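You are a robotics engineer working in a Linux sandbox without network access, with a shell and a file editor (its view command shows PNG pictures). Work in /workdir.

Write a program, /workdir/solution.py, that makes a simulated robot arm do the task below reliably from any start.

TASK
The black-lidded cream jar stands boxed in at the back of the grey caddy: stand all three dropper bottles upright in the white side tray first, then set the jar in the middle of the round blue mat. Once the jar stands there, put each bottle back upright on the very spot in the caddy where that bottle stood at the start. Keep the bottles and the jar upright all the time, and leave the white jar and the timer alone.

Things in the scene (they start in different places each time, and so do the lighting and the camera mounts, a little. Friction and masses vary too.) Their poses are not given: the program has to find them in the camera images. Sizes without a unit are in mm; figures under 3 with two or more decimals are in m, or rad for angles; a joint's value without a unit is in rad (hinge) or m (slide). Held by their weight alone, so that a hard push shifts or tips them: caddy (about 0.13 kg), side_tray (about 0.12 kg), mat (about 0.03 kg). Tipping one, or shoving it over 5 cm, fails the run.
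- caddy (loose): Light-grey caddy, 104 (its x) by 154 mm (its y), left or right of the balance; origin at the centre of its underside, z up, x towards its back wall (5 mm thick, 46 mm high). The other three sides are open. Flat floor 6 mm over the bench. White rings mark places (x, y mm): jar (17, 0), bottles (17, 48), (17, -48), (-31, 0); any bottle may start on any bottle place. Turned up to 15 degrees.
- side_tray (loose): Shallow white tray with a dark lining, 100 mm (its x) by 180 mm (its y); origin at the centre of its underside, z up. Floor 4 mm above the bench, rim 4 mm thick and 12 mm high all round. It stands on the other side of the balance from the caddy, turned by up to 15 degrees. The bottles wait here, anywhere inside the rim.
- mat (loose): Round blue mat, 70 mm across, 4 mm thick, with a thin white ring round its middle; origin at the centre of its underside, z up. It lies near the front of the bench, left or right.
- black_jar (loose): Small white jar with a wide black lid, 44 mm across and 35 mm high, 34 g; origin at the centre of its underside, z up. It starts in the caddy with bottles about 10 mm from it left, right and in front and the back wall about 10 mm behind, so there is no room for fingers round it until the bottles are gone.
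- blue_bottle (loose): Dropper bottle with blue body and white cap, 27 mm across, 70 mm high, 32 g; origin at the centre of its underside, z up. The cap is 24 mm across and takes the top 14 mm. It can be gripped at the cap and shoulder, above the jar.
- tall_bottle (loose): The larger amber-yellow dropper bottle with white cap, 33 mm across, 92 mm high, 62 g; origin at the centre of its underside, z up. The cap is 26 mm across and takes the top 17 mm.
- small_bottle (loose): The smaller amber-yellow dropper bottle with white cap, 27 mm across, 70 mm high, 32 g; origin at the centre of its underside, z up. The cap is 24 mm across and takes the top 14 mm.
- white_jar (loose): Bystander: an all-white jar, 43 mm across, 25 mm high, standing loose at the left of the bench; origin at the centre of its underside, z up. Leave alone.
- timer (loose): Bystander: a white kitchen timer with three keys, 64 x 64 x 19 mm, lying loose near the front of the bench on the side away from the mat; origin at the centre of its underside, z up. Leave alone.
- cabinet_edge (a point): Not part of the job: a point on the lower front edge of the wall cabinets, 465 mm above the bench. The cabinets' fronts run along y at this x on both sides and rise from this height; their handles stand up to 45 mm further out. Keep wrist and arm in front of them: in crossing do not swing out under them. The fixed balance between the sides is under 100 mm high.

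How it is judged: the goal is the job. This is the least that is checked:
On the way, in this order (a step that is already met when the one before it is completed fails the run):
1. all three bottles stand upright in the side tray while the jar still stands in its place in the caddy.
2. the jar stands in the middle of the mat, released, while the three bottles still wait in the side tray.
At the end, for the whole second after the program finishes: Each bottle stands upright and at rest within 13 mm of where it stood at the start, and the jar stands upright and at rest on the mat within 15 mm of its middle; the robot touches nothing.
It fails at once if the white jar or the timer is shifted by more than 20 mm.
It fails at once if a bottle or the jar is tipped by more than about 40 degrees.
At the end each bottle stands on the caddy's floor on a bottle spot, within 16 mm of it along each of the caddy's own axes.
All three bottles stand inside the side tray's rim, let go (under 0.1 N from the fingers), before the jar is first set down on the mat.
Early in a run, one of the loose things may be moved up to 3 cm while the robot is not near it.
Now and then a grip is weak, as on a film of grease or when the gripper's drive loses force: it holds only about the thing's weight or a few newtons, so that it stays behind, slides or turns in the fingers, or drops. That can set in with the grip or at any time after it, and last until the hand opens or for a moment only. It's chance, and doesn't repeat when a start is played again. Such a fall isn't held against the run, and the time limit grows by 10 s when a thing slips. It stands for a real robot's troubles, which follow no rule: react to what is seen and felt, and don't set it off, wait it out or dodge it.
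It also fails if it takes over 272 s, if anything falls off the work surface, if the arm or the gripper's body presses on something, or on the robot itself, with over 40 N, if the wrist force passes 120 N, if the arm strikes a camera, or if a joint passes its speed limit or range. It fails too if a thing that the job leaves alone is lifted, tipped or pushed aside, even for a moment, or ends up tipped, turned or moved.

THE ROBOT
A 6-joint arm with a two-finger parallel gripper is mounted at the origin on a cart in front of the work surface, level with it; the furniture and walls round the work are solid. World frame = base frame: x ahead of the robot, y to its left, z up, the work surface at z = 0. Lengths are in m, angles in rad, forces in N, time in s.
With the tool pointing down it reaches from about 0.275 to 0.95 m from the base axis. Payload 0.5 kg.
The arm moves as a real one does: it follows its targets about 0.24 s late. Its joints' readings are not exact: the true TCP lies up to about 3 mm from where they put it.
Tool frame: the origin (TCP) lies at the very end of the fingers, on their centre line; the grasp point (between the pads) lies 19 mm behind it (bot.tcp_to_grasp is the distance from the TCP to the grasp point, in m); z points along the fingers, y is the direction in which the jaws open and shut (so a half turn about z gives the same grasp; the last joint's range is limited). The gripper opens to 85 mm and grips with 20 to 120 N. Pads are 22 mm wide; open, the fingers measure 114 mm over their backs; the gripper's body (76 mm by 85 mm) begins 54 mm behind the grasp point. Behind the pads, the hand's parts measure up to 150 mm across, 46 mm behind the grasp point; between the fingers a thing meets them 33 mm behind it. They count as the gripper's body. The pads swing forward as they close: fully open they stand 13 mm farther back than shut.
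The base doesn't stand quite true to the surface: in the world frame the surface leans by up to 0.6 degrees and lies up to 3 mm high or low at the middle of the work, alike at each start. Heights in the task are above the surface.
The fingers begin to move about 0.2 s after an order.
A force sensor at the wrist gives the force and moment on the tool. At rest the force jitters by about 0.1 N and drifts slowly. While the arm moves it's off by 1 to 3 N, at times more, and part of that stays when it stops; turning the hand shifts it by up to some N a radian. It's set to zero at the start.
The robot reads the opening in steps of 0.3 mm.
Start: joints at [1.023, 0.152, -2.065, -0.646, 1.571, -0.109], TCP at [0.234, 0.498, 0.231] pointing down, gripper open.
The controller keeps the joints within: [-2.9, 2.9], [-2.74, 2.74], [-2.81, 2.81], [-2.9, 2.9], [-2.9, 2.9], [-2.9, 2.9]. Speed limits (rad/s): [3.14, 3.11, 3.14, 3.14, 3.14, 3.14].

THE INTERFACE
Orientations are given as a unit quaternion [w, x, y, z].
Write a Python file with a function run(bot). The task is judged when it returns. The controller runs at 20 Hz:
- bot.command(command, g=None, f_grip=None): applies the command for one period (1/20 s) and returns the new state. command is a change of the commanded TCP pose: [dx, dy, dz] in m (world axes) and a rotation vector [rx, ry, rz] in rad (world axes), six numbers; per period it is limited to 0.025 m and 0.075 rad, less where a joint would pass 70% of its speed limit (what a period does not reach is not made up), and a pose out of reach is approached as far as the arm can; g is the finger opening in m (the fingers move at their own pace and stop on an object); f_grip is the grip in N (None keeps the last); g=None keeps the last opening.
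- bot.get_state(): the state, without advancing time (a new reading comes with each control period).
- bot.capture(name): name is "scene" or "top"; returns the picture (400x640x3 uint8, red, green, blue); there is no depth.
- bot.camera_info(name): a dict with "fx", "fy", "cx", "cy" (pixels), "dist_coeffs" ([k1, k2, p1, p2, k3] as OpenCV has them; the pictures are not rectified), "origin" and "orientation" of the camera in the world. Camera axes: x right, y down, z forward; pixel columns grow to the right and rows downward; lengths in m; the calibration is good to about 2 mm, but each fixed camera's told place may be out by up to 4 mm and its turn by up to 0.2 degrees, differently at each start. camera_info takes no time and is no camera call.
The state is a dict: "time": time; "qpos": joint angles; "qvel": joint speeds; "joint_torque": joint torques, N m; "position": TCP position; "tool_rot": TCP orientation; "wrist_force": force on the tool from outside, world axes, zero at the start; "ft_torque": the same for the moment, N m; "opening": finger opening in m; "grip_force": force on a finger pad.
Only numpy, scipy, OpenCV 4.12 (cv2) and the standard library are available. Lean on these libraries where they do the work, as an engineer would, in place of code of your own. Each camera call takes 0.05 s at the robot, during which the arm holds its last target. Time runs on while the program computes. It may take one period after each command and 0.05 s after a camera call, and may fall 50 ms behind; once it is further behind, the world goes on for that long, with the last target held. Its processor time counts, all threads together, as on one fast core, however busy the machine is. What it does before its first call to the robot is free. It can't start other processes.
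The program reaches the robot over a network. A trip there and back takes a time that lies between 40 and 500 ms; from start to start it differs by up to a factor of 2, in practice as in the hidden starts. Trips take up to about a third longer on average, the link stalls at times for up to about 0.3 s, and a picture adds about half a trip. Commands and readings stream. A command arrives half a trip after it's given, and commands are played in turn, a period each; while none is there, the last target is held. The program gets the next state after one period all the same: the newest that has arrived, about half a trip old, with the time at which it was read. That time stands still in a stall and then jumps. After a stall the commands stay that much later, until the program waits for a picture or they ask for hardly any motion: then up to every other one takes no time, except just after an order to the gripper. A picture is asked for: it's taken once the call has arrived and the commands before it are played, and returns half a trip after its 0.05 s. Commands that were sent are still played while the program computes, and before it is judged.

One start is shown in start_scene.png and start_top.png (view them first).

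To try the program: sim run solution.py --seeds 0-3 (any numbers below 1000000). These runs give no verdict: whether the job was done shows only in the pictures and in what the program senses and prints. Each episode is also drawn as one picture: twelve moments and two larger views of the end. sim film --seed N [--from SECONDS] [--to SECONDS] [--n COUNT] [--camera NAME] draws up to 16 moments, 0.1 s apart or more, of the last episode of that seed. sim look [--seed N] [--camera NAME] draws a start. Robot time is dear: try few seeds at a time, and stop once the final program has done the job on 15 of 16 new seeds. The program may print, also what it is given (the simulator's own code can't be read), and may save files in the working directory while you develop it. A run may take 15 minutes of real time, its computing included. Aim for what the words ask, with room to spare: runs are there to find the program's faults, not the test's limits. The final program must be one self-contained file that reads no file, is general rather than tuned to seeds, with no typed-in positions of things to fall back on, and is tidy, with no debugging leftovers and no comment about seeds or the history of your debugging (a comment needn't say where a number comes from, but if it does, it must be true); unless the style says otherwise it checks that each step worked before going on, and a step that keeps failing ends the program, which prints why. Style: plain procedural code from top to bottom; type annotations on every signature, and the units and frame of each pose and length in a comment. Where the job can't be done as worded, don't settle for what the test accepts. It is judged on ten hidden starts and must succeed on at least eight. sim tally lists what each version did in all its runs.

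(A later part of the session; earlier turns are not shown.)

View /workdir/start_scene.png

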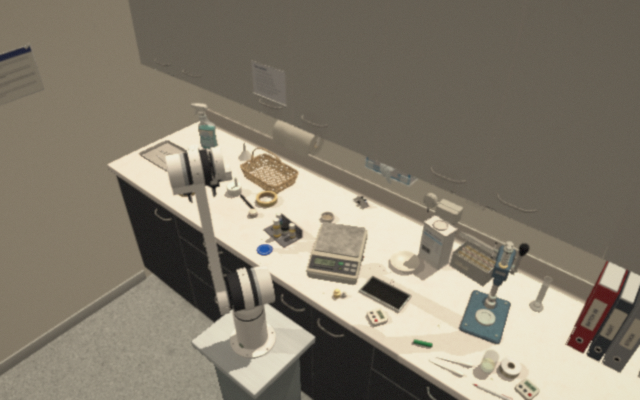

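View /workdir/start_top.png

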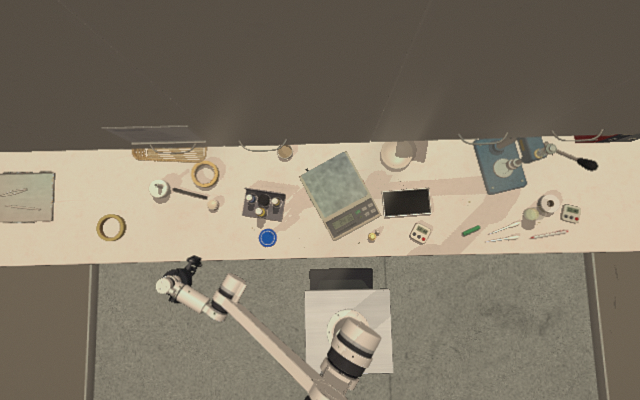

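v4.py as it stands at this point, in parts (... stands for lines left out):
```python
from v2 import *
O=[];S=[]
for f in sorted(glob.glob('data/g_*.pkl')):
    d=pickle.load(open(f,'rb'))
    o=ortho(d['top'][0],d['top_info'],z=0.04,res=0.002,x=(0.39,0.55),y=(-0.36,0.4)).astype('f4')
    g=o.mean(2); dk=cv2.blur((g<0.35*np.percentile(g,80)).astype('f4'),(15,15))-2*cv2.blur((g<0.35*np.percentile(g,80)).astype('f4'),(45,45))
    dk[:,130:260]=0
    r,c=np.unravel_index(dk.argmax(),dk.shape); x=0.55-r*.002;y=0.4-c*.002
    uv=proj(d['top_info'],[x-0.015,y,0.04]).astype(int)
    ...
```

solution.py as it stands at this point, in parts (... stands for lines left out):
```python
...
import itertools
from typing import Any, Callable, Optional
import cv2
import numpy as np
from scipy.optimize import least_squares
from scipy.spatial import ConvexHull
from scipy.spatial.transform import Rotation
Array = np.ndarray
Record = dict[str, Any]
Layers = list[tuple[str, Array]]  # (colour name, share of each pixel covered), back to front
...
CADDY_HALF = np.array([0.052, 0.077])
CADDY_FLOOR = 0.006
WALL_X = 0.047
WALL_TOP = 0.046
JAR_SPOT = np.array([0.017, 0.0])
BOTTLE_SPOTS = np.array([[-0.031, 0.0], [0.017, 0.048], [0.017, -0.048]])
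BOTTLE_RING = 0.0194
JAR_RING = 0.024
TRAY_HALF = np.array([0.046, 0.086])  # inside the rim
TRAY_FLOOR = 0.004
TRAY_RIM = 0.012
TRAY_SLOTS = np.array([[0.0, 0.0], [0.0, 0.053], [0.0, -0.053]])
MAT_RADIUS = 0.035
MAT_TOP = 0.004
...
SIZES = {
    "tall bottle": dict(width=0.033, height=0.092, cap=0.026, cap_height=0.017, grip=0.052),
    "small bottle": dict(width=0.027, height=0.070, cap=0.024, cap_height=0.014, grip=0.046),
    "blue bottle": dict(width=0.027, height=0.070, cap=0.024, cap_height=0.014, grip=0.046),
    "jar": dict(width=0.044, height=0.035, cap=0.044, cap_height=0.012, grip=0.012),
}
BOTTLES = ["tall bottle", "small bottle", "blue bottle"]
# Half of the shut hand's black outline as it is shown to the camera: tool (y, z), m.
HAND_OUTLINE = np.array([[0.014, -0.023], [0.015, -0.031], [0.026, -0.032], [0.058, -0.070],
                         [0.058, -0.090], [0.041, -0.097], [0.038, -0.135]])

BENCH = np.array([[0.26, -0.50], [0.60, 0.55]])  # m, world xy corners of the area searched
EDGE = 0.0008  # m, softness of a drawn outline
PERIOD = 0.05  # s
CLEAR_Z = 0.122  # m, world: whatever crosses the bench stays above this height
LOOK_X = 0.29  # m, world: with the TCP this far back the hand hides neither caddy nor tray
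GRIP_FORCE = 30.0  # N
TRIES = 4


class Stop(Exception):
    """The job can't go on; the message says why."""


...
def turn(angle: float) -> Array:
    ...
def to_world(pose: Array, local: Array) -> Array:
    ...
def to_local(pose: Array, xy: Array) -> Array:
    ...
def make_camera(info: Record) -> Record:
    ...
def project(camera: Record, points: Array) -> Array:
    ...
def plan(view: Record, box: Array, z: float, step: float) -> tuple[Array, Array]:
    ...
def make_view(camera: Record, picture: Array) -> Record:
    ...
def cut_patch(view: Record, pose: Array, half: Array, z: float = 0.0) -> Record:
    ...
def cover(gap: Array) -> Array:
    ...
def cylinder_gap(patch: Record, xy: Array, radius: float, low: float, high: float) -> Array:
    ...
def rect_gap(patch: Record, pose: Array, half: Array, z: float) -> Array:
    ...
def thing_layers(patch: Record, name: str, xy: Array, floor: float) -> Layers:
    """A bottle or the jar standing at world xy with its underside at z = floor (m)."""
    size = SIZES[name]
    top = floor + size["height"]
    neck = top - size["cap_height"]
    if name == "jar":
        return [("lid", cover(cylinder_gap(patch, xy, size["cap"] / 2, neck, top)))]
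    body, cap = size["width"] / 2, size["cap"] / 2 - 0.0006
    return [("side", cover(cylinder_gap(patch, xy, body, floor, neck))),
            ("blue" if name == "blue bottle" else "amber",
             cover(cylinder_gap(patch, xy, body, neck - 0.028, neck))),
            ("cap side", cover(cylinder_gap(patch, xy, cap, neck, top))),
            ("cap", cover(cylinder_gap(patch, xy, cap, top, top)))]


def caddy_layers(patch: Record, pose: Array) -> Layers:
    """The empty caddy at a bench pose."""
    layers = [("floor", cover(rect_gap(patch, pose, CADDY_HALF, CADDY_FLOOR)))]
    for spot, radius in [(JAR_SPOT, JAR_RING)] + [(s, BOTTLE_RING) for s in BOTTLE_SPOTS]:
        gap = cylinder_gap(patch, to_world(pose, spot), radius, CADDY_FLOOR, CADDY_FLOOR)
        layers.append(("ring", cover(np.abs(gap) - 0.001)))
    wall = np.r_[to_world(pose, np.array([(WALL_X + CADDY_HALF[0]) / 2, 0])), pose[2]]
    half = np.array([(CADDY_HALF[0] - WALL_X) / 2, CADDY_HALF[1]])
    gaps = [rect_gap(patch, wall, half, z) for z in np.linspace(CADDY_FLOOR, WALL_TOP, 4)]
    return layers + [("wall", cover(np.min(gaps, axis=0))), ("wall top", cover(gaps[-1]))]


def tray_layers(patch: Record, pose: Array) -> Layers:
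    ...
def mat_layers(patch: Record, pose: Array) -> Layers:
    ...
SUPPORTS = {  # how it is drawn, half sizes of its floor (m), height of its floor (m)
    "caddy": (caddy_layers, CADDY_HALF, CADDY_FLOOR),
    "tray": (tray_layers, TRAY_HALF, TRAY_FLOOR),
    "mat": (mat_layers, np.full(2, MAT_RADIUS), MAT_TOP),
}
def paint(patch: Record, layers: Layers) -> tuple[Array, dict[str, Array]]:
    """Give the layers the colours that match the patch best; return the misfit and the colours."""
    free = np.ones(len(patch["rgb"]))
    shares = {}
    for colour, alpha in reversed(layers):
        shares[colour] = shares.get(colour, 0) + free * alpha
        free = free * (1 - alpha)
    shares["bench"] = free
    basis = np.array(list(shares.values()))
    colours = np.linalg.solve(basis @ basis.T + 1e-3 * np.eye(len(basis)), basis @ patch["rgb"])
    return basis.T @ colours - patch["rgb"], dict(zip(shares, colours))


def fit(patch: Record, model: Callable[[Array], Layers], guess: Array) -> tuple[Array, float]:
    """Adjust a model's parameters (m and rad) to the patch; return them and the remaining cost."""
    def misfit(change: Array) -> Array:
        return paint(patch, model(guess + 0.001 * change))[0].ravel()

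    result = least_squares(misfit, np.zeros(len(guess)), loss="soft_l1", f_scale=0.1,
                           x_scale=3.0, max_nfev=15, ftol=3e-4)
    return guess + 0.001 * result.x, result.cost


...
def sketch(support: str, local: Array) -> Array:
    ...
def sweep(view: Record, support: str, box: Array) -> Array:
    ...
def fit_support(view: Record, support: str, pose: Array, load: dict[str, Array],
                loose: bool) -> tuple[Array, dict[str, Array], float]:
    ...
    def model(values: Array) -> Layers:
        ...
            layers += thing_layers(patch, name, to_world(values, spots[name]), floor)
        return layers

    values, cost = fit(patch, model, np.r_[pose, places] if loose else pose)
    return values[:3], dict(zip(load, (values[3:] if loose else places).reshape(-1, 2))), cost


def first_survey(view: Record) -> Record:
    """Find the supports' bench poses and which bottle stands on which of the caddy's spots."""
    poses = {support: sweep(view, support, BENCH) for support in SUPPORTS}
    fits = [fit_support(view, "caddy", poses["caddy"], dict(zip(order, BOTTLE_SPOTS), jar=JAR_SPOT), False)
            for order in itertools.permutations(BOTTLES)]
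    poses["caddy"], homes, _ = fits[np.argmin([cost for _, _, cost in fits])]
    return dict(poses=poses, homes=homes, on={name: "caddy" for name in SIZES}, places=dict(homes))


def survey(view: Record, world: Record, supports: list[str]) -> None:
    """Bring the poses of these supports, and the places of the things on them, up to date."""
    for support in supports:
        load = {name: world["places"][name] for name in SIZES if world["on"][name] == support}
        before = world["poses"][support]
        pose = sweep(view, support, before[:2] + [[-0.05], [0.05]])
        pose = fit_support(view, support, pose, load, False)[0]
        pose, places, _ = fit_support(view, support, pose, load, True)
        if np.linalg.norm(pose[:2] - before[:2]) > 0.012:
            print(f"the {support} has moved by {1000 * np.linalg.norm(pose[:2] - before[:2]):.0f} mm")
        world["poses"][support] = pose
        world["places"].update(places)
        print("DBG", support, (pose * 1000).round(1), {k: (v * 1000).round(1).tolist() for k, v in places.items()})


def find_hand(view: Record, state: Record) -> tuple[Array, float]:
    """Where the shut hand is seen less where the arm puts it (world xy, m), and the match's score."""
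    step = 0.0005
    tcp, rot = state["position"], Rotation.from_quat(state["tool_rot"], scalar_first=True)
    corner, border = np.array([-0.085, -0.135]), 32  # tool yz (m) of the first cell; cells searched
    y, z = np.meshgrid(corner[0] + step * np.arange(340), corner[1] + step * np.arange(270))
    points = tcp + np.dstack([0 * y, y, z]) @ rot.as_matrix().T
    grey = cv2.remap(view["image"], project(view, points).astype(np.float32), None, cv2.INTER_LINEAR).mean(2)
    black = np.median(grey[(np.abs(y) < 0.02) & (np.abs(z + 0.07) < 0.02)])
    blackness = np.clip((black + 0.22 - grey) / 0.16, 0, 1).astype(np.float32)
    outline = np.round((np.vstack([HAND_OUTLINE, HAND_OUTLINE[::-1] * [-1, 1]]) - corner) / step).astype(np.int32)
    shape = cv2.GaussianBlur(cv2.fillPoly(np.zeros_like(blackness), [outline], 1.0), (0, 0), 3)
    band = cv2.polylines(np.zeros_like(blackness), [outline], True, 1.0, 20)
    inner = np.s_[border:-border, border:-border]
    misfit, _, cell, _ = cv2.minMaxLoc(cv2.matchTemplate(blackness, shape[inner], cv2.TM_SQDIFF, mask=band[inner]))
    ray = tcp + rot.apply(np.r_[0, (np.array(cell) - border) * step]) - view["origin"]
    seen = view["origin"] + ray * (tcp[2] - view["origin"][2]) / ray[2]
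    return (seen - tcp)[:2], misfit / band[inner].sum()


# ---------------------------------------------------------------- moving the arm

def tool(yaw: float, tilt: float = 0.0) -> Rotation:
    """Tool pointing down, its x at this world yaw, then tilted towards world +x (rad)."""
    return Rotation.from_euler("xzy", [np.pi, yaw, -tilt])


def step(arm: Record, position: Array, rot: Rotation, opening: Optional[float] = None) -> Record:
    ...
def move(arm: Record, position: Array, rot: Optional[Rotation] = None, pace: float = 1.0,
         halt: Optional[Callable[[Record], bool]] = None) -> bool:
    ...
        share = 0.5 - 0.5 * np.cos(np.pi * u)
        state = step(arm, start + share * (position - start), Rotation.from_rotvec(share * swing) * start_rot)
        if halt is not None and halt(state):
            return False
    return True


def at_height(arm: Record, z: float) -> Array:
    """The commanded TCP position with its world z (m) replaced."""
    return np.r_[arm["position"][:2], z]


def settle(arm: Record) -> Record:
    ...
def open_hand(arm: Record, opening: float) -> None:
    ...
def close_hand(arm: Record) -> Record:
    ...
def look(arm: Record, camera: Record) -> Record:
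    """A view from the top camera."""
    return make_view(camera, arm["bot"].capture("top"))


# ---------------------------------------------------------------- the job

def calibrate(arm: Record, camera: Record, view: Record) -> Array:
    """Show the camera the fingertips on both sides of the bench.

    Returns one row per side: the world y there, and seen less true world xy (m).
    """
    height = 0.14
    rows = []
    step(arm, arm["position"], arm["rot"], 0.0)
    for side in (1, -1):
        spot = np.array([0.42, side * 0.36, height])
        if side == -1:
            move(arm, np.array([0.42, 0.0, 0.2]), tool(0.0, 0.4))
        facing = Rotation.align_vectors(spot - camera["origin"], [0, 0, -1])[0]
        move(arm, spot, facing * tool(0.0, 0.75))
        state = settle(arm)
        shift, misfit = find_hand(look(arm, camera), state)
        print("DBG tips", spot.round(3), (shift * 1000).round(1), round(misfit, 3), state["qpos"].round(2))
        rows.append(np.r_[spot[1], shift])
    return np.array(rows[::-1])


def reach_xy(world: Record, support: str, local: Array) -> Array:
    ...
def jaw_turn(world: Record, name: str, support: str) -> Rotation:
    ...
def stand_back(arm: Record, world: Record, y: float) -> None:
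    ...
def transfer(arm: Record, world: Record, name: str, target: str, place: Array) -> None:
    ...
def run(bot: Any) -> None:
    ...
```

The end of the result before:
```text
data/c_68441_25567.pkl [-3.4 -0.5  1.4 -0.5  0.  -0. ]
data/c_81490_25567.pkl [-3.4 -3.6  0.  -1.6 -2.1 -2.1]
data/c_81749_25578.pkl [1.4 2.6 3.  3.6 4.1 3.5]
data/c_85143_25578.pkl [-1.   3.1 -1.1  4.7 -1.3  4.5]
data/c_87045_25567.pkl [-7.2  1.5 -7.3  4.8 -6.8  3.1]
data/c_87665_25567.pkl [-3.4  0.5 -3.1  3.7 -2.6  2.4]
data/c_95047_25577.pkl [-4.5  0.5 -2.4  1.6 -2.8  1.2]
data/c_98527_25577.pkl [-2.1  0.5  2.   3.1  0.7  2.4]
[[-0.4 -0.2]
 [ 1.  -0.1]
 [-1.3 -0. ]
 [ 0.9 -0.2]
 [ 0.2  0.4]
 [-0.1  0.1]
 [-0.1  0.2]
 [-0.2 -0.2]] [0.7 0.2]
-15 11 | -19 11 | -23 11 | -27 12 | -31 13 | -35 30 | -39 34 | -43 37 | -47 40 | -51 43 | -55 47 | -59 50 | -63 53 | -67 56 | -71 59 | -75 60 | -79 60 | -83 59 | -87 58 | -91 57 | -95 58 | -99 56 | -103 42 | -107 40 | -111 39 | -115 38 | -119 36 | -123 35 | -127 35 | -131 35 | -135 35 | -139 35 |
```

```bash
cd /workdir; cat > v8.py <<'E'
from solution import *
import pickle,glob,os
np.set_printoptions(precision=2,suppress=True,linewidth=200)
for f in sorted(glob.glob('data/r_*.pkl')):
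    L=pickle.load(open(f,'rb')); cam=make_camera(L['top']); S=L['steps']
    r=[]
    for n,im,s in L['pics'][:4]+L['pics'][6:7]:
        v=make_view(cam,im)
        try: r.append(np.r_[sweep(v,'tray',BENCH)[:2],sweep(v,'mat',BENCH)[:2],sweep(v,'caddy',BENCH)[:2]])
        except Stop: r.append(r[-1]*np.nan)
    r=np.array(r); d=np.linalg.norm((r-r[-1]).reshape(-1,3,2),axis=2)*1e3
    gs=[k for k,(c,g,s) in enumerate(S) if g is not None]+[len(S)]; mn=[]
    for a,b in zip(gs,gs[1:]):
        if S[a][1]==0 and S[a][2]['time']>12:
            F=np.array([s['grip_force'] for _,_,s in S[a+25:b]]); o=np.array([s['opening'] for _,_,s in S[a+25:b]]); mn.append('%.0f/%.1f'%(F.min(),np.ptp(o)*1e3))
    print(f[7:12],d[:4].T.round().tolist(),*mn)
E
python3 v8.py
```

```text
00007 [[18.0, 18.0, 0.0, 0.0], [0.0, 0.0, 0.0, 4.0], [4.0, 0.0, 4.0, 4.0]] 32/0.0 30/0.0 30/0.0 31/0.0 30/0.0 30/0.0 31/0.0
68441 [[22.0, 22.0, 4.0, 4.0], [4.0, 0.0, 4.0, 0.0], [0.0, 0.0, 0.0, 0.0]] 31/0.0 30/0.0 29/0.0 31/0.0 30/0.0 29/0.0 31/0.0
81490 [[20.0, 20.0, 0.0, 0.0], [0.0, 0.0, 0.0, 0.0], [0.0, 0.0, 0.0, 0.0]] 31/0.0 30/0.0 30/0.0 30/0.0 30/0.0 30/0.0 30/0.0
81749 [[23.0, 0.0, 0.0, 0.0], [0.0, 0.0, 0.0, 0.0], [0.0, 0.0, 0.0, 0.0]] 31/0.0 30/0.0 29/0.0 31/0.0 30/0.0 30/0.0 31/0.0
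82052 [[0.0, 0.0, 0.0, 0.0], [29.0, 0.0, 0.0, 0.0], [4.0, 4.0, 4.0, 4.0]] 31/0.0 30/0.0 30/0.0 30/0.0 30/0.0 30/0.0 31/0.0
85143 [[0.0, 0.0, 0.0, 0.0], [17.0, 17.0, 0.0, 0.0], [0.0, 0.0, 0.0, 0.0]] 31/0.0 30/0.0 30/0.0 14/0.0 30/0.0 30/0.0 31/0.0
87045 [[18.0, 18.0, 0.0, 0.0], [0.0, 0.0, 0.0, 0.0], [0.0, 0.0, 0.0, 0.0]] 31/0.0 30/0.0 29/0.0 31/0.0 30/0.0 30/0.0 31/0.0
87665 [[26.0, 0.0, 0.0, 0.0], [0.0, 0.0, 0.0, 0.0], [0.0, 0.0, 0.0, 0.0]] 30/0.0 30/0.0 30/0.0 21/0.0 30/0.0 30/0.0 31/0.0
88554 [[18.0, 18.0, 0.0, 0.0], [0.0, 0.0, 0.0, 0.0], [0.0, 0.0, 0.0, 0.0]] 31/0.0 30/0.0 30/0.0 30/0.0 30/0.0 30/0.0 32/0.0
95047 [[16.0, 0.0, 0.0, 0.0], [0.0, 0.0, 0.0, 0.0], [0.0, 0.0, 0.0, 0.0]] 32/0.0 30/0.0 30/0.0 30/0.0 30/0.0 30/0.0 31/0.0
98527 [[0.0, 0.0, 0.0, 0.0], [22.0, 0.0, 0.0, 0.0], [0.0, 6.0, 6.0, 6.0]] 31/0.0 30/0.0 30/0.0 30/0.0 29/0.0 30/0.0 31/0.0
```

```bash
cd /workdir; python3 - <<'E'
s=open('solution.py').read()
a=s.index("HAND_OUTLINE = "); b=s.index("\nBENCH = ")
s=s[:a]+'''HAND_OUTLINE = np.array([[0.011, -0.026], [0.0135, -0.035], [0.029, -0.036], [0.060, -0.075],
                         [0.057, -0.103], [0.042, -0.105], [0.035, -0.128], [0.035, -0.135]])
'''+s[b:]
open('solution.py','w').write(s)
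E
cat > v9.py <<'E'
from solution import *
import solution,pickle,glob,os
solution.print=lambda *a:None
np.set_printoptions(precision=2,suppress=True,linewidth=200)
def ev(view,name,xy,floor):
    p=cut_patch(view,np.r_[xy,0],np.full(2,.045),floor+.03); L=dict(thing_layers(p,name,xy,floor))
    if name=='jar':
        c=np.average(p['rgb'],0,L['lid']>.9); return c.mean(),c[2]-c[0]
    cap=np.average(p['rgb'],0,L['cap']>.7); w=L['blue' if name[0]=='b' else 'amber']*(1-L['cap side']); c=np.average(p['rgb'],0,w)
    return cap.min(),(c[0]-c[2])/c.mean()
R={}
for f in sorted(glob.glob('data/r_*.pkl')):
    L=pickle.load(open(f,'rb')); cam=make_camera(L['top']); w=first_survey(make_view(cam,L['pics'][0][1]))
    for k,(n,im,s) in enumerate(L['pics'][3:]):
        v=make_view(cam,im)
        if 1<=k<=3: w['on'][BOTTLES[k-1]]='tray'; w['places'][BOTTLES[k-1]]=TRAY_SLOTS[k-1]
        if k==4: w['on']['jar']='mat'; w['places']['jar']=np.zeros(2)
        if k>4: nm=BOTTLES[7-k]; w['on'][nm]='caddy'; w['places'][nm]=w['homes'][nm]
        survey(v,w,['caddy','tray']+['mat']*(k>=3))
        if k>=3:
          for nm in SIZES:
            for sup,pl in ((('caddy',w['homes'][nm]),('mat',np.zeros(2)) if nm=='jar' else ('tray',TRAY_SLOTS[BOTTLES.index(nm)]))):
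                on=w['on'][nm]==sup
                R.setdefault((nm,sup,on),[]).append(ev(v,nm,to_world(w['poses'][sup],w['places'][nm] if on else pl),SUPPORTS[sup][2]))
for f in sorted(glob.glob('data/g_*.pkl')):
    d=pickle.load(open(f,'rb')); v=make_view(make_camera(d['top_info']),d['top'][0]); w=first_survey(v); survey(v,w,['caddy'])
    for nm in SIZES: R[(nm,'caddy',True)].append(ev(v,nm,to_world(w['poses']['caddy'],w['places'][nm]),.006))
for k in sorted(R): print(k,np.min(R[k],0),np.max(R[k],0))
E
OMP_NUM_THREADS=1 python3 v9.py
```

```text
('blue bottle', 'caddy', False) [ 0.56 -0.12] [0.77 0.2 ]
('blue bottle', 'caddy', True) [ 0.65 -0.29] [1.04 0.02]
('blue bottle', 'tray', False) [ 0.16 -0.11] [0.35 0.23]
('blue bottle', 'tray', True) [ 0.93 -0.34] [ 1.   -0.04]
('jar', 'caddy', False) [ 0.55 -0.14] [0.81 0.07]
('jar', 'caddy', True) [ 0.22 -0.06] [0.38 0.02]
('jar', 'mat', False) [0.52 0.56] [0.7  0.77]
('jar', 'mat', True) [ 0.22 -0.07] [0.36 0.02]
('small bottle', 'caddy', False) [ 0.62 -0.12] [0.77 0.21]
('small bottle', 'caddy', True) [0.74 0.19] [0.99 0.45]
('small bottle', 'tray', False) [ 0.16 -0.1 ] [0.34 0.22]
('small bottle', 'tray', True) [0.9  0.25] [1.   0.53]
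('tall bottle', 'caddy', False) [ 0.51 -0.12] [0.79 0.2 ]
('tall bottle', 'caddy', True) [0.94 0.25] [1.02 0.48]
('tall bottle', 'tray', False) [ 0.17 -0.11] [0.35 0.21]
('tall bottle', 'tray', True) [0.95 0.35] [1.   0.58]
```

```bash
cd /workdir; python3 - <<'E'
s=open('solution.py').read()
a=s.index("def first_survey"); b=s.index("def find_hand")
s=s[:a]+'''def first_survey(view: Record) -> Record:
    """Find the supports, which bottle stands on which of the caddy's spots, and exactly where.

    Returns the world: "poses" (bench pose of each support), and for each thing the support it is
    "on", its "places" entry (local xy there, m) and its "homes" entry (caddy xy at the start, m).
    """
    poses = {support: sweep(view, support, BENCH) for support in SUPPORTS}
    fits = [fit_support(view, "caddy", poses["caddy"], dict(zip(order, BOTTLE_SPOTS), jar=JAR_SPOT), False)
            for order in itertools.permutations(BOTTLES)]
    pose, spots, _ = fits[np.argmin([cost for _, _, cost in fits])]
    poses["caddy"], homes, _ = fit_support(view, "caddy", pose, spots, True)
    poses["bench"] = np.zeros(3)
    return dict(poses=poses, homes=homes, on={name: "caddy" for name in SIZES}, places=dict(homes))


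def stands_at(view: Record, name: str, xy: Array, floor: float) -> bool:
    """Whether the thing is seen upright at world xy with its underside at z = floor (m)."""
    patch = cut_patch(view, np.r_[xy, 0.0], np.full(2, 0.045), floor + 0.03)
    layers = dict(thing_layers(patch, name, xy, floor))
    if name == "jar":
        return bool(np.percentile(patch["rgb"][layers["lid"] > 0.9].max(1), 90) < 0.5)
    whiteness = patch["rgb"].min(1)
    cap = np.median(whiteness[layers["cap"] > 0.7])
    body = np.average(whiteness, weights=layers["body"] * (1 - layers["cap side"]))
    print("DBGV", name, round(cap, 2), round(cap - body, 2))
    return bool(cap > 0.6 and cap - body > 0.15)


def survey(view: Record, world: Record) -> list[str]:
    """Bring the supports' poses and the things' places up to date; return the things not seen."""
    missing = [name for name in SIZES if world["on"][name] not in SUPPORTS]
    for support, (_, _, floor) in SUPPORTS.items():
        load = {name: world["places"][name] for name in SIZES if world["on"][name] == support}
        pose = sweep(view, support, world["poses"][support][:2] + [[-0.05], [0.05]])
        pose = fit_support(view, support, pose, load, False)[0]
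        world["poses"][support], places, _ = fit_support(view, support, pose, load, True)
        for name, place in places.items():
            xy = to_world(world["poses"][support], place)
            if np.linalg.norm(place - load[name]) < 0.012 and stands_at(view, name, xy, floor):
                world["places"][name] = place
            else:
                missing.append(name)
        print("DBG", support, (world["poses"][support] * 1000).round(1), {k: (v * 1000).round(1).tolist() for k, v in places.items()})
    return missing


'''+s[b:]
s=s.replace('''    return [("side", cover(cylinder_gap(patch, xy, body, floor, neck))),
            ("blue" if name == "blue bottle" else "amber",
             cover(cylinder_gap(patch, xy, body, neck - 0.028, neck))),
''','''    return [("body", cover(cylinder_gap(patch, xy, body, floor, neck))),
            ("blue" if name == "blue bottle" else "amber",
             cover(cylinder_gap(patch, xy, body, neck - 0.028, neck))),
''')
a=s.index("def calibrate")
s=s[:a]+'''def calibrate(arm: Record, camera: Record) -> Array:
    """Show the camera the shut hand on both sides of the bench, to learn the camera's error.

    Returns one row per side: the world y there, and seen less true world xy (m).
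    """
    rows = []
    step(arm, arm["position"], arm["rot"], 0.0)
    for side in (1, -1):
        for x, y in SHOW_SPOTS:
            spot = np.array([x, side * y, 0.15])
            facing = Rotation.align_vectors(spot - camera["origin"], [0, 0, -1])[0]
            travel(arm, spot, facing * tool(0.0, 0.75))
            state = settle(arm)
            shift, misfit = find_hand(look(arm, camera), state)
            print("DBG tips", spot.round(3), (shift * 1000).round(1), round(misfit, 3), state["qpos"].round(2))
            if misfit < 0.2 and np.abs(shift).max() < 0.014:
                break
        else:
            raise Stop("the hand can't be made out in the picture")
        rows.append(np.r_[spot[1], shift])
        if side == 1:
            travel(arm, np.array([0.42, 0.0, 0.2]), tool(0.0, 0.4))
    return np.array(rows[::-1])


def reach_xy(world: Record, support: str, local: Array) -> Array:
    """World xy (m) to command for a local place on a support, the camera's error taken out."""
    seen = to_world(world["poses"][support], local)
    table = world["camera error"]
    return seen - [np.interp(seen[1], table[:, 0], table[:, axis]) for axis in (1, 2)]


def floor_of(support: str) -> float:
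    """Height (m) over the bench at which things stand on a support."""
    return SUPPORTS[support][2] if support in SUPPORTS else 0.0


def jaw_turn(world: Record, name: str, support: str) -> Rotation:
    """Jaws along the support's x, clear of the neighbours; for the jar along y, clear of the wall."""
    yaw = 0.0 if support == "mat" else world["poses"][support][2]
    return tool(yaw if name == "jar" and support in ("caddy", "mat") else yaw + np.pi / 2)


def stand_back(arm: Record, world: Record) -> None:
    """Draw the hand back out of the camera's way and make sure where everything stands."""
    step(arm, arm["position"], arm["rot"], 0.055)
    travel(arm, LOOK_FROM, tool(np.pi / 2))
    settle(arm)
    view = look(arm, world["camera"])
    for name in survey(view, world):
        arm["bot"].capture("scene")
        raise Stop(f"the {name} is lost")


def grasp(arm: Record, name: str, position: Array, rot: Rotation) -> bool:
    """Come down to a TCP pose (world, m) and grip the thing; True if it feels firmly held."""
    size = SIZES[name]
    step(arm, arm["position"], arm["rot"], size["width"] + JAW_ROOM)
    travel(arm, np.r_[position[:2], CLEAR_Z + 0.01], rot)
    unloaded = settle(arm)["wrist_force"][2]

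    def blocked(state: Record) -> bool:
        return state["wrist_force"][2] > unloaded + 8

    if not move(arm, position, halt=blocked) or blocked(settle(arm)):
        print(f"the fingers met something on the way down to the {name}")
        return False
    state = close_hand(arm)
    print("DBG grip", name, round(state["opening"] * 1000, 1), round(state["grip_force"], 1))
    if not size["cap"] - 0.003 < state["opening"] < size["width"] + 0.002 or state["grip_force"] < FIRM:
        print(f"poor grip on the {name}: {1000 * state['opening']:.1f} mm, {state['grip_force']:.0f} N")
        open_hand(arm, size["width"] + JAW_ROOM)
        return False
    arm["held"] = state["opening"]
    return True


def dropped(state: Record) -> bool:
    """Whether the fingers have shut further than any of the things allows."""
    return state["opening"] < 0.018


def slipping(arm: Record, state: Record) -> bool:
    """Whether the grip has changed since it was taken."""
    return abs(state["opening"] - arm["held"]) > 0.0008 or state["grip_force"] < FIRM


def creep(arm: Record, lowest: float, speed: float) -> bool:
    """Go down at a speed (m/s) to touch, at most to world z = lowest (m). True if it touched."""
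    unloaded = settle(arm)["wrist_force"][2]
    while arm["position"][2] > lowest and not dropped(arm["state"]):
        state = step(arm, arm["position"] - [0, 0, speed * PERIOD], arm["rot"])
        if state["wrist_force"][2] > unloaded + 3:
            for _ in range(4):
                pressing = step(arm, arm["position"], arm["rot"])["wrist_force"][2] > unloaded + 2.5
            if pressing:
                print("DBG touch", round(state["position"][2] * 1000, 1), round(state["opening"] * 1000, 1))
                move(arm, at_height(arm, state["position"][2] - 0.0005))
                return True
    return False


def set_down(arm: Record, name: str, floor: float) -> None:
    """Lower the held thing straight down until it stands on z = floor (m), and let go."""
    size = SIZES[name]
    standing = floor + size["grip"]

    def unsure(state: Record) -> bool:
        return slipping(arm, state)

    if not unsure(arm["state"]) and move(arm, at_height(arm, standing + 0.008), pace=0.85, halt=unsure):
        creep(arm, standing - 0.007, 0.004)
    elif not dropped(arm["state"]):
        # It may hang lower in the fingers now, at worst by its very top.
        move(arm, at_height(arm, min(arm["position"][2], floor + size["height"] + 0.006)), halt=dropped)
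        creep(arm, standing - 0.007, 0.007)
    if not dropped(arm["state"]):
        open_hand(arm, size["width"] + JAW_ROOM)


def carry(arm: Record, world: Record, name: str, target: str, place: Array) -> None:
    """One try at taking a thing to a local place (m) on a support; ends with the hand raised."""
    source, grip = world["on"][name], SIZES[name]["grip"]
    start, goal = reach_xy(world, source, world["places"][name]), reach_xy(world, target, place)
    open_way = name == "jar" and source in ("caddy", "mat") and start[1] * goal[1] > 0
    height = grip + (0.03 if open_way else CLEAR_Z)

    def unsure(state: Record) -> bool:
        return slipping(arm, state)

    if grasp(arm, name, np.r_[start, floor_of(source) + grip], jaw_turn(world, name, source)):
        if not move(arm, at_height(arm, height), halt=unsure):
            print(f"the {name} slips on lifting; putting it down again")
            set_down(arm, name, floor_of(source))
        elif travel(arm, np.r_[goal, height], jaw_turn(world, name, target), dropped):
            world["on"][name], world["places"][name] = target, place
            set_down(arm, name, floor_of(target))
        if dropped(arm["state"]):
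            print(f"the {name} has dropped out of the fingers")
    move(arm, at_height(arm, max(arm["position"][2], CLEAR_Z + 0.01)), pace=1.2)


def is_at(world: Record, name: str, target: str, place: Array) -> bool:
    """Whether the last survey saw the thing at a local place (m) on a support."""
    return world["on"][name] == target and np.linalg.norm(world["places"][name] - place) < TOLERANCE[target]


def arrange(arm: Record, world: Record, target: str, places: dict[str, Array]) -> None:
    """Take things, in order, to local places (m) on a support until all are seen standing there."""
    tries = dict.fromkeys(places, 0)
    while True:
        left = [name for name, place in places.items() if not is_at(world, name, target, place)]
        if not left:
            print(f"on the {target}: {', '.join(places)}")
            return
        name = left[0]
        if tries[name] == TRIES:
            raise Stop(f"the {name} isn't in its place on the {target} after {TRIES} tries")
        tries[name] += 1
        carry(arm, world, name, target, places[name])
        stand_back(arm, world)


def run(bot: Any) -> None:
    """Do the job, or stop and say why."""
    state = bot.get_state()
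    arm = dict(bot=bot, state=state, position=np.array(state["position"]),  # commanded TCP, world, m
               rot=Rotation.from_quat(state["tool_rot"], scalar_first=True))
    try:
        camera = make_camera(bot.camera_info("top"))
        world = first_survey(look(arm, camera))
        world["camera"], world["camera error"] = camera, calibrate(arm, camera)
        stand_back(arm, world)
        arrange(arm, world, "tray", dict(zip(BOTTLES, TRAY_SLOTS)))
        arrange(arm, world, "mat", {"jar": np.zeros(2)})
        arrange(arm, world, "caddy", {name: world["homes"][name] for name in reversed(BOTTLES)})
        print("done")
        print("DBG final", {n: ((world["places"][n] - (0 if n == "jar" else world["homes"][n])) * 1000).round(1).tolist() for n in SIZES})
    except Stop as reason:
        print(f"stopped: {reason}")
'''
s=s.replace('''def at_height''','''def travel(arm: Record, position: Array, rot: Rotation,
           halt: Optional[Callable[[Record], bool]] = None) -> bool:
    """A move through free air to a TCP pose (world, m); a collision ends the job."""
    def watch(state: Record) -> bool:
        if np.linalg.norm(state["wrist_force"]) > 25:
            move(arm, state["position"] + [0, 0, 0.005], pace=2.0)
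            raise Stop("the hand has run into something")
        return halt is not None and halt(state)

    return move(arm, position, rot, halt=watch)


def at_height''')
s=s.replace('''LOOK_X = 0.29  # m, world: with the TCP this far back the hand hides neither caddy nor tray
GRIP_FORCE = 30.0  # N
''','''LOOK_FROM = np.array([0.33, 0.03, 0.17])  # m, world: TCP here, the arm hides neither side
SHOW_SPOTS = [(0.40, 0.365), (0.38, 0.42), (0.44, 0.42)]  # m, world x and |y| to show the hand at
JAW_ROOM = 0.024  # m, by how much the open jaws are wider than the thing
GRIP_FORCE = 30.0  # N
FIRM = 25.0  # N, less on a pad is a weak grip
TOLERANCE = {"tray": 0.010, "mat": 0.007, "caddy": 0.006}  # m, further off is done again
''')
open('solution.py','w').write(s)
E
python3 - <<'E'
s=open('/workdir/rec.txt').read()
s=s.replace("    class P:\n","""    key = '%05d' % (abs(L['top']['origin'][1]) * 1e6 % 1e5)
    inj = INJ.get(key); I = dict(n=-1, k=0)
    class P:
""").replace("""            s = bot.command(c, g, f_grip);""","""            if g == 0: I['n'] += 1; I['k'] = 0
            I['k'] += 1
            if inj and I['n'] == inj[0]:
                if I['k'] == inj[1]: g = 0.06; builtins.print('INJECT', bot.get_state()['position'])
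                if I['k'] == inj[1] + 6 : g = 1e-5
            s = bot.command(c, g, f_grip);""")
open('/workdir/rec.txt','w').write(s)
E
cat > dev.sh <<'E'
cd /workdir; (cat solution.py; echo "INJ = {$2}"; cat rec.txt) > dev.py; sim run dev.py --seeds $1
E
bash dev.sh 3-6 "'81490':(1,30),'87045':(1,62),'87665':(1,75),'68441':(2,100)" | grep -v -e "DBG [ctm][ar][ad]" -e "DBG mat"
```

```text
seed 3: ran (30.02 s, 1.02 s of it while the program computed)
  peaks (forces smoothed over 0.04 s; joint_speed as a share of its limit): {'wrist_N': 1.9, 'joint_speed': 0.4}
  printed:
    LOG 81490_26208
       5.0 DBG tips [0.4   0.365 0.15 ] [-1.4 -4.1] 0.049 [ 0.79  0.66 -2.41 -2.22  1.15  0.71]
      10.3 DBG tips [ 0.4   -0.365  0.15 ] [ 1.7 -2.6] 0.065 [-1.06  0.65 -2.45 -2.21  2.12 -0.98]
      14.6 DBGV tall bottle 0.96 0.52
      14.6 DBGV small bottle 0.9 0.44
      14.6 DBGV blue bottle 1.01 0.58
      20.5 DBG grip tall bottle 32.2 31.0
    INJECT [ 0.4829944  -0.33185133  0.05887068]
      21.6 the tall bottle slips on lifting; putting it down again
      23.4 the tall bottle has dropped out of the fingers
      27.8 DBGV tall bottle 0.68 0.03
      27.8 DBGV small bottle 0.91 0.44
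      27.8 DBGV blue bottle 0.98 0.55
      28.5 stopped: the tall bottle is lost
seed 4: ran (27.18 s, 0.72 s of it while the program computed)
  peaks (forces smoothed over 0.04 s; joint_speed as a share of its limit): {'wrist_N': 4.9, 'joint_speed': 0.39}
  printed:
    LOG 87045_26208
       4.4 DBG tips [0.4   0.365 0.15 ] [-4.8  1. ] 0.067 [ 0.79  0.66 -2.41 -2.22  1.15  0.71]
       9.4 DBG tips [ 0.4   -0.365  0.15 ] [-4.8  3.7] 0.069 [-1.06  0.65 -2.46 -2.22  2.11 -0.98]
      13.3 DBGV tall bottle 0.99 0.59
      13.3 DBGV small bottle 0.92 0.51
      13.3 DBGV blue bottle 0.97 0.53
      18.8 DBG grip tall bottle 32.2 31.1
    INJECT [ 0.48045833 -0.30512246  0.17460213]
      22.1 the tall bottle has dropped out of the fingers
      25.2 DBGV tall bottle 0.78 0.14
      25.2 DBGV small bottle 0.92 0.5
      25.2 DBGV blue bottle 0.97 0.53
      25.7 stopped: the tall bottle is lost
seed 5: ran (30.71 s, 0.82 s of it while the program computed)
  peaks (forces smoothed over 0.04 s; joint_speed as a share of its limit): {'wrist_N': 4.5, 'joint_speed': 0.38}
  printed:
    LOG 87665_26208
       4.9 DBG tips [0.4   0.365 0.15 ] [-1.   0.5] 0.068 [ 0.8   0.67 -2.41 -2.24  1.13  0.7 ]
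      10.1 DBG tips [ 0.4   -0.365  0.15 ] [-0.7  2.6] 0.075 [-1.06  0.66 -2.45 -2.23  2.13 -0.98]
      14.3 DBGV tall bottle 0.99 0.59
      14.3 DBGV small bottle 0.98 0.62
      14.3 DBGV blue bottle 1.01 0.59
      19.8 DBG grip tall bottle 32.2 30.8
    INJECT [ 0.45474238 -0.11904733  0.17482731]
      24.8 the tall bottle has dropped out of the fingers
      28.6 DBGV small bottle 0.98 0.62
      28.6 DBGV blue bottle 1.01 0.59
      29.2 stopped: the tall bottle is lost
seed 6: ran (146.04 s, 1.73 s of it while the program computed)
  peaks (forces smoothed over 0.04 s; joint_speed as a share of its limit): {'wrist_N': 53.99, 'joint_speed': 0.42}
  printed:
    LOG 68441_26208
       4.5 DBG tips [0.4   0.365 0.15 ] [-0.7 -0.5] 0.036 [ 0.79  0.67 -2.41 -2.24  1.14  0.71]
       9.5 DBG tips [ 0.4   -0.365  0.15 ] [ 3.1 -1.1] 0.056 [-1.06  0.65 -2.45 -2.21  2.13 -0.98]
      13.3 DBGV tall bottle 0.99 0.47
      13.3 DBGV small bottle 1.0 0.48
      13.3 DBGV blue bottle 0.98 0.42
      18.4 DBG grip tall bottle 32.2 31.0
      26.3 DBG touch 58.0 32.2
      31.2 DBGV small bottle 1.0 0.47
      31.2 DBGV blue bottle 0.98 0.41
      31.2 DBGV tall bottle 1.01 0.59
      36.3 DBG grip small bottle 24.9 29.9
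    INJECT [ 0.46682512 -0.21805419  0.16898686]
      44.5 DBG touch 64.5 22.5
      49.5 DBGV blue bottle 0.98 0.41
      49.6 DBGV tall bottle 1.01 0.59
      49.6 DBGV small bottle 1.02 0.6
      54.6 DBG grip blue bottle 24.9 29.6
      62.8 DBG touch 52.5 24.9
      67.8 DBGV tall bottle 1.01 0.58
      67.8 DBGV small bottle 1.02 0.59
      67.8 DBGV blue bottle 1.01 0.57
      67.8 on the tray: tall bottle, small bottle, blue bottle
      74.0 DBG grip jar 43.0 30.8
      82.0 DBG touch 17.6 43.0
      87.4 DBGV tall bottle 1.01 0.58
      87.4 DBGV small bottle 1.02 0.59
      87.4 DBGV blue bottle 1.0 0.57
      87.4 on the mat: jar
      92.7 DBG grip blue bottle 24.9 30.1
     102.0 DBG touch 51.3 24.9
     106.9 DBGV blue bottle 0.96 0.4
     107.0 DBGV tall bottle 1.01 0.59
     107.0 DBGV small bottle 1.02 0.6
     112.2 DBG grip small bottle 24.9 29.9
     121.0 DBG touch 51.6 24.9
     126.0 DBGV small bottle 0.99 0.47
     126.0 DBGV blue bottle 0.96 0.4
     126.0 DBGV tall bottle 1.01 0.59
     131.2 DBG grip tall bottle 32.2 30.9
     139.6 DBG touch 57.7 32.2
     144.5 DBGV tall bottle 0.99 0.47
     144.5 DBGV small bottle 0.98 0.47
     144.5 DBGV blue bottle 0.96 0.4
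     144.5 on the caddy: blue bottle, small bottle, tall bottle
     144.5 done
     144.5 DBG final {'tall bottle': [1.0, 0.6], 'small bottle': [0.9, 1.1], 'blue bottle': [1.1, 1.2], 'jar': [1.9, 1.4]}
seed 3 drawn, picture: /workdir/pics/film_44_3.png
seed 4 drawn, picture: /workdir/pics/film_44_4.png
seed 5 drawn, picture: /workdir/pics/film_44_5.png
seed 6 drawn, picture: /workdir/pics/film_44_6.png
4 run
```

```bash
cd /workdir; cat > v10.py <<'E'
from solution import *
import pickle,glob,os,sys
O=[]
for t in sys.argv[1:]:
    L=pickle.load(open('data/r_%s.pkl'%t,'rb')); T=[p for p in L['pics'] if p[0]=='top']; Sx=[p for p in L['pics'] if p[0]=='scene']
    a=cv2.resize(T[-1][1][150:270,190:470,::-1],None,fx=4,fy=4,interpolation=cv2.INTER_CUBIC)
    b=cv2.resize(Sx[-1][1][200:320,240:440,::-1],None,fx=4,fy=4,interpolation=cv2.INTER_CUBIC) if Sx else a[:,:800]*0
    O.append(np.hstack([a,b]))
cv2.imwrite('t.png',np.vstack(O))
E
python3 v10.py 81490_26208 87045_26208 87665_26208
```

View /workdir/t.png

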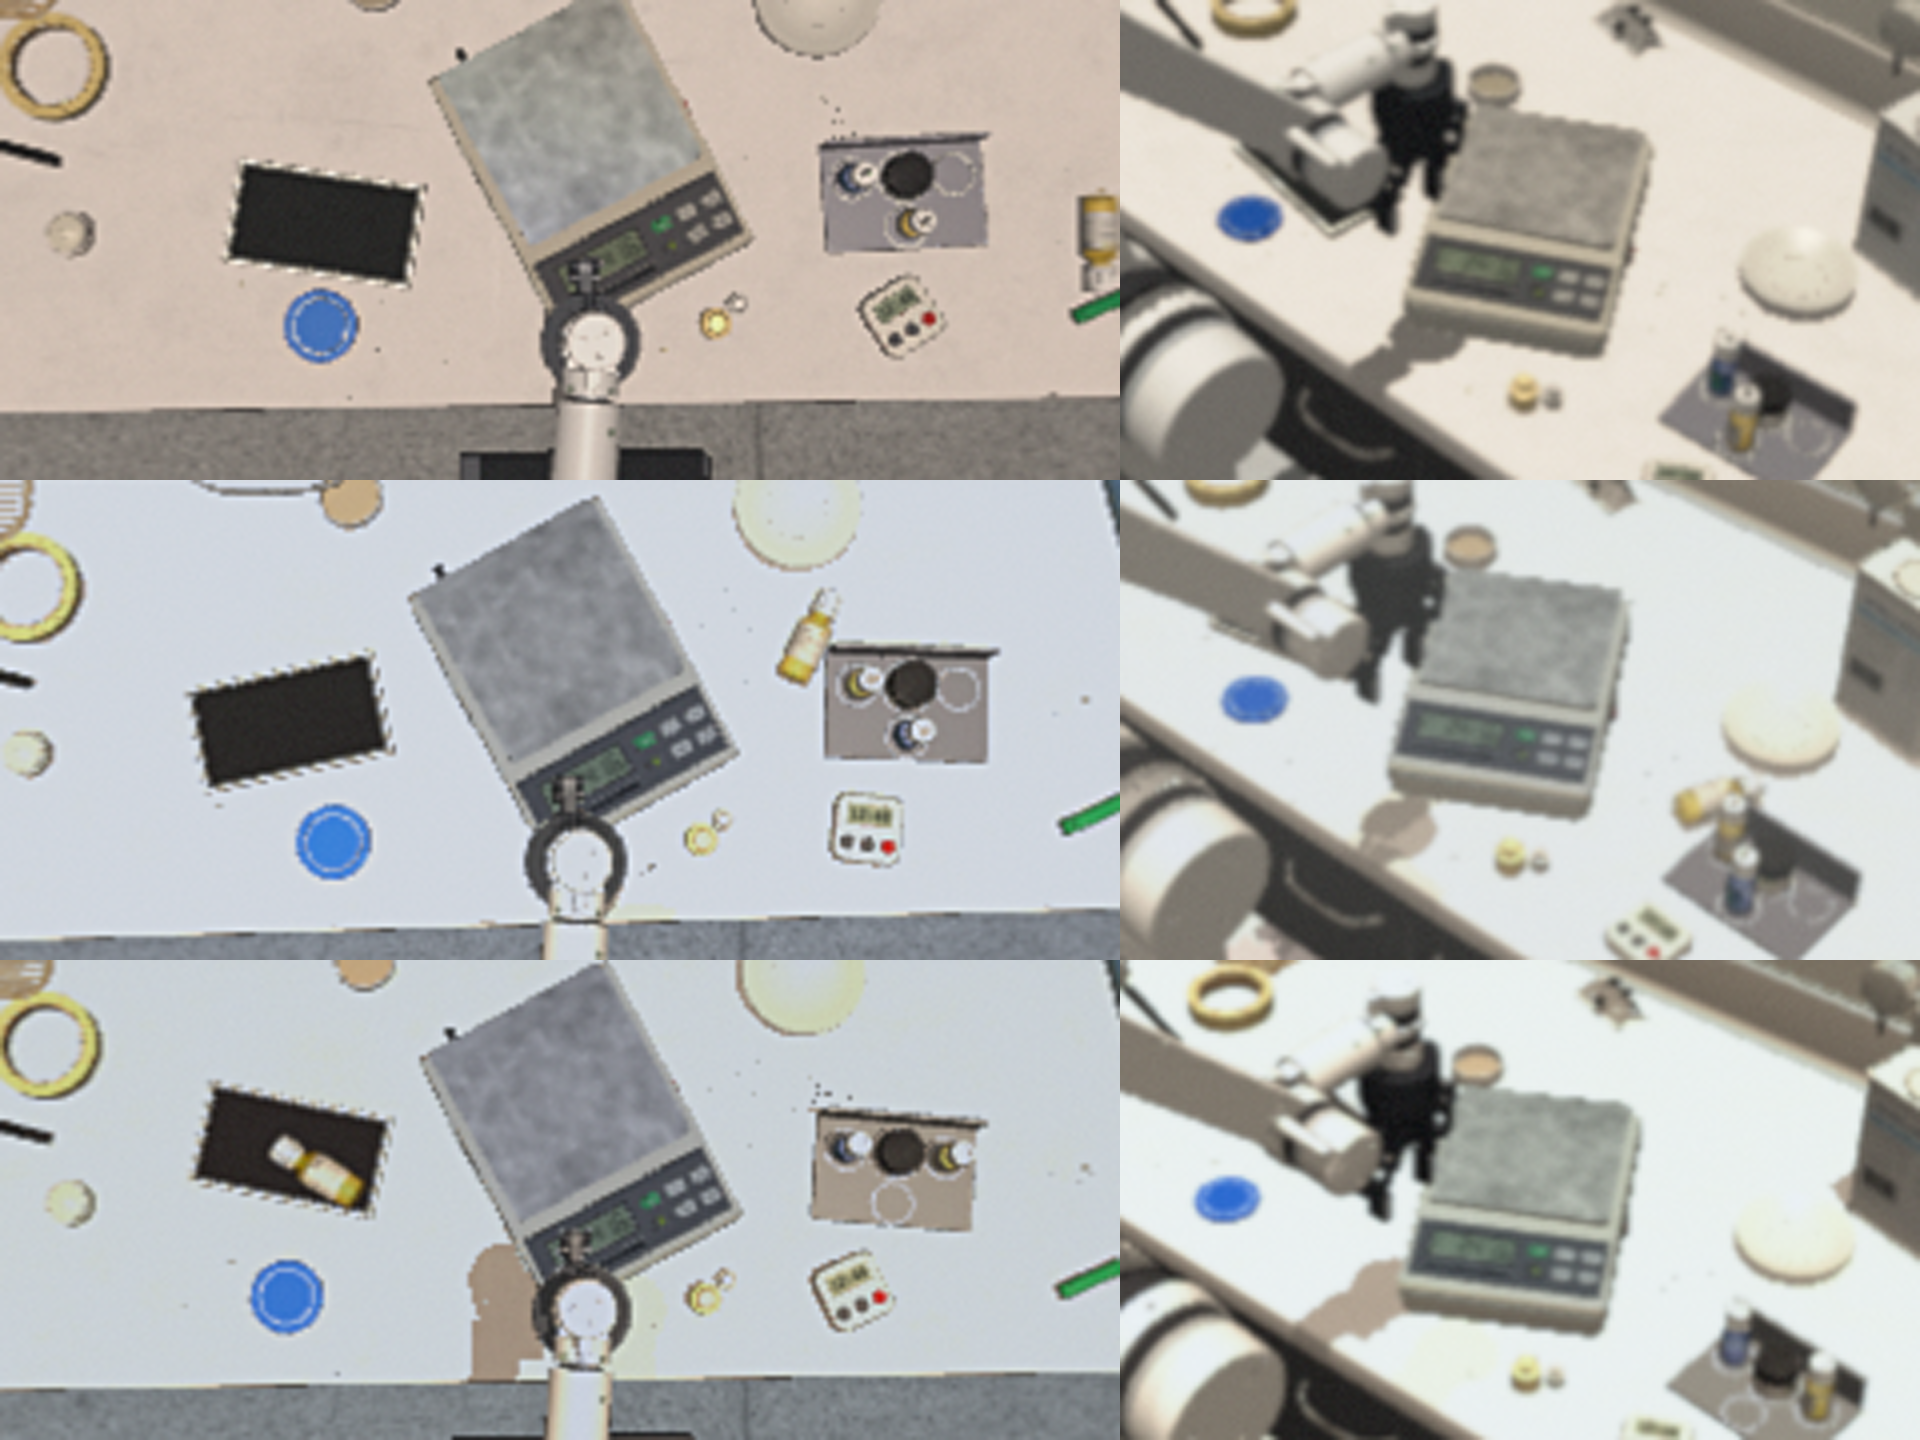

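```bash
cd /workdir; python3 - <<'E'
s=open('solution.py').read()
s=s.replace('''def caddy_layers''','''def lying_layers(patch: Record, name: str, pose: Array, floor: float) -> Layers:
    """A bottle lying on z = floor (m); the bench pose is its middle, with x towards the cap."""
    size = SIZES[name]
    length, neck = size["height"], size["height"] - size["cap_height"]
    along, across = to_local(pose, patch["foot"] + patch["slope"] * (floor + size["width"] / 2)).T
    along, across = along + length / 2, np.abs(across)
    radius = np.interp(along, [0.8 * neck, neck], [size["width"] / 2, 0.4 * size["cap"]])
    body = cover(np.max([across - radius, -along, along - neck], axis=0))
    label = body * cover(np.abs(along - 0.45 * neck) - 0.24 * neck)
    cap = cover(np.max([across - size["cap"] / 2, neck - along, along - length], axis=0))
    return [("body", body), ("label", label), ("cap", cap)]


def caddy_layers''',1)
s=s.replace('''    """Give the layers the colours that match the patch best; return the misfit and the colours."""''','''    """Give the layers the colours that match the patch best; return the misfit and the colours.

    Behind the layers lies the patch's "back" if it has one, or else plain bench.
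    """''')
s=s.replace('''    shares["bench"] = free
    basis''','''    wanted = patch["rgb"]
    if "back" in patch:
        wanted = wanted - free[:, None] * patch["back"]
    else:
        shares["bench"] = free
    basis''')
s=s.replace('''basis @ patch["rgb"])
    return basis.T @ colours - patch["rgb"],''','''basis @ wanted)
    return basis.T @ colours - wanted,''')
s=s.replace('''def find_hand''','''def without(view: Record, name: str, xy: Array, floor: float) -> Record:
    """The view with the thing at world xy, standing on z = floor (m), painted out."""
    slope = view["slope"].reshape(-1, 2)
    rays = dict(foot=view["origin"][:2] - slope * view["origin"][2], slope=slope)
    gap = cylinder_gap(rays, xy, SIZES[name]["width"] / 2, floor, floor + SIZES[name]["height"])
    hole = (gap < 0.004).reshape(view["image"].shape[:2]).astype(np.uint8)
    picture = np.clip(view["image"] * 200, 0, 255).astype(np.uint8)
    return dict(view, image=cv2.inpaint(picture, hole, 3, cv2.INPAINT_TELEA).astype(np.float32) / 200)


def find_stray(view: Record, empty: Record, world: Record, name: str) -> tuple[str, Array, bool]:
    """Find a thing by comparison with a view without it.

    Returns its support, its bench pose (x towards the cap if it lies) and whether it is upright.
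    """
    weights = {"jar": [-0.33, -0.33, -0.33], "blue bottle": [-1, 0, 1]}.get(name, [1, 0, -1])
    now, xy = plan(view, BENCH + [[0, -0.1], [0.05, 0.1]], 0.015, 0.004)
    then, _ = plan(empty, BENCH + [[0, -0.1], [0.05, 0.1]], 0.015, 0.004)
    gain = cv2.GaussianBlur(np.minimum(now @ weights - then @ weights, 0.6), (0, 0), 4)
    if gain.max() < 0.03:
        raise Stop(f"the {name} is nowhere to be seen")
    near = np.linalg.norm(xy - xy.reshape(-1, 2)[gain.argmax()], axis=-1) < 0.06
    middle = np.average(xy[near], axis=0, weights=np.maximum(gain[near] - 0.4 * gain.max(), 0))
    support = "bench"
    for candidate, (_, half, _) in SUPPORTS.items():
        if (np.abs(to_local(world["poses"][candidate], middle)) < half).all():
            support = candidate
    if support == "bench" and np.median(then[np.linalg.norm(xy - middle, axis=-1) < 0.025]) < 0.85:
        raise Stop(f"the {name} has landed on something of unknown height")
    floor = floor_of(support)
    patch = cut_patch(view, np.r_[middle, 0], np.full(2, 0.075))
    patch["back"] = cut_patch(empty, np.r_[middle, 0], np.full(2, 0.075))["rgb"]

    def upright(pose: Array) -> Layers:
        return thing_layers(patch, name, pose[:2], floor)

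    def lying(pose: Array) -> Layers:
        return lying_layers(patch, name, pose, floor)

    standing, least = fit(patch, upright, np.r_[middle, 0])
    found = (support, standing, True) if stands_at(view, name, standing[:2], floor) else None
    least = least if found else np.inf
    for heading in np.radians(np.arange(0, 360, 30)) if name in BOTTLES else []:
        guess = np.r_[middle + turn(heading)[:, 0] * SIZES[name]["cap_height"] / 2, heading]
        pose, cost = fit(patch, lying, guess)
        print("DBGF", (pose * [1000, 1000, 57.3]).round(), round(cost, 2), paint(patch, lying(pose))[1]["cap"].round(2))
        if cost < least and paint(patch, lying(pose))[1]["cap"].min() > 0.55:
            found, least = (support, pose, False), cost
    if found is None:
        raise Stop(f"the {name} is neither upright nor lying so that it can be stood up")
    return found


def find_hand''',1)
s=s.replace('''    def misfit(change: Array) -> Array:
        return paint(patch, model(guess + 0.001 * change))[0].ravel()
''','''    unit = np.full(len(guess), 0.001)
    unit[2] = 0.02

    def misfit(change: Array) -> Array:
        return paint(patch, model(guess + unit * change))[0].ravel()
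''').replace("return guess + 0.001 * result.x","return guess + unit * result.x").replace('''"""Adjust a model's parameters (m and rad) to the patch; return them and the remaining cost."""''','''"""Adjust a model (a bench pose, then any lengths in m) to the patch; return it and its cost."""''')
open('solution.py','w').write(s)
E
cat > v11.py <<'E'
from solution import *
import solution,pickle,glob,os,sys,time
for t in sys.argv[1:]:
    L=pickle.load(open('data/r_%s.pkl'%t,'rb')); T=[p for p in L['pics'] if p[0]=='top']; cam=make_camera(L['top'])
    w=first_survey(make_view(cam,T[0][1])); b=make_view(cam,T[3][1]); survey(b,w); v=make_view(cam,T[4][1]); n='tall bottle'
    t0=time.time(); e=without(b,n,to_world(w['poses']['caddy'],w['places'][n]),.006)
    print(find_stray(v,e,w,n),time.time()-t0)
E
OMP_NUM_THREADS=1 python3 v11.py 81490_26208 87045_26208 87665_26208 | grep -v -e "DBG " -e DBGV
```

```text
DBGF [ 442. -469.   -0.] 7.72 [0.99 0.99 1.  ]
DBGF [ 439. -467.    2.] 7.56 [0.99 0.99 1.  ]
DBGF [ 440. -467.    4.] 7.72 [0.99 1.   1.  ]
DBGF [ 435. -455.   95.] 12.67 [0.99 0.99 0.99]
DBGF [ 418. -466.  173.] 6.27 [0.76 0.77 0.78]
DBGF [ 418. -466.  176.] 6.1 [0.77 0.78 0.79]
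DBGF [ 418. -465.  176.] 6.1 [0.77 0.78 0.79]
DBGF [ 418. -466.  176.] 6.1 [0.77 0.78 0.79]
DBGF [ 439. -478.  243.] 12.51 [1. 1. 1.]
DBGF [ 437. -479.  274.] 12.68 [1. 1. 1.]
DBGF [ 440. -470.  354.] 7.83 [1.   1.   1.01]
DBGF [ 440. -470.  357.] 7.75 [1.   1.   1.01]
('bench', array([ 0.41765367, -0.46557104,  3.07594415]), False) 0.18635940551757812
DBGF [ 527. -210.  -28.] 3.88 [0.91 0.89 0.86]
DBGF [ 527. -210.  -28.] 3.88 [0.91 0.89 0.86]
DBGF [ 513. -201.   49.] 10.65 [1.   1.01 1.01]
DBGF [ 510. -201.  152.] 4.0 [1.   1.01 1.02]
DBGF [ 510. -201.  152.] 4.0 [1.   1.01 1.02]
DBGF [ 510. -201.  152.] 4.0 [1.   1.01 1.02]
DBGF [ 510. -201.  152.] 4.0 [1.   1.01 1.02]
DBGF [ 499. -213.  208.] 10.44 [0.72 0.67 0.65]
DBGF [ 514. -199.  236.] 10.79 [0.73 0.69 0.67]
DBGF [ 512. -210.  268.] 11.89 [0.6  0.57 0.54]
DBGF [ 527. -210.  332.] 3.88 [0.91 0.89 0.86]
DBGF [ 527. -210.  332.] 3.88 [0.91 0.89 0.86]
('bench', array([ 0.52714682, -0.21003785,  5.79826802]), False) 0.15344715118408203
DBGF [474. 269.  57.] 5.02 [0.98 0.95 0.91]
DBGF [474. 269.  57.] 5.02 [0.98 0.95 0.91]
DBGF [473. 268.  56.] 5.03 [0.98 0.95 0.91]
DBGF [474. 269.  57.] 5.02 [0.98 0.95 0.91]
DBGF [461. 268. 126.] 19.38 [0.95 0.95 0.93]
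DBGF [461. 268. 126.] 19.38 [0.95 0.95 0.93]
DBGF [459. 249. 231.] 13.54 [0.71 0.69 0.69]
DBGF [460. 249. 235.] 13.34 [0.66 0.64 0.64]
DBGF [461. 249. 238.] 13.31 [0.62 0.6  0.59]
DBGF [461. 249. 239.] 13.39 [0.65 0.64 0.62]
DBGF [476. 249. 305.] 18.0 [0.23 0.19 0.18]
DBGF [479. 250. 325.] 18.83 [0.2  0.17 0.16]
('tray', array([0.47356156, 0.26858424, 0.98796033]), False) 0.16546845436096191
```

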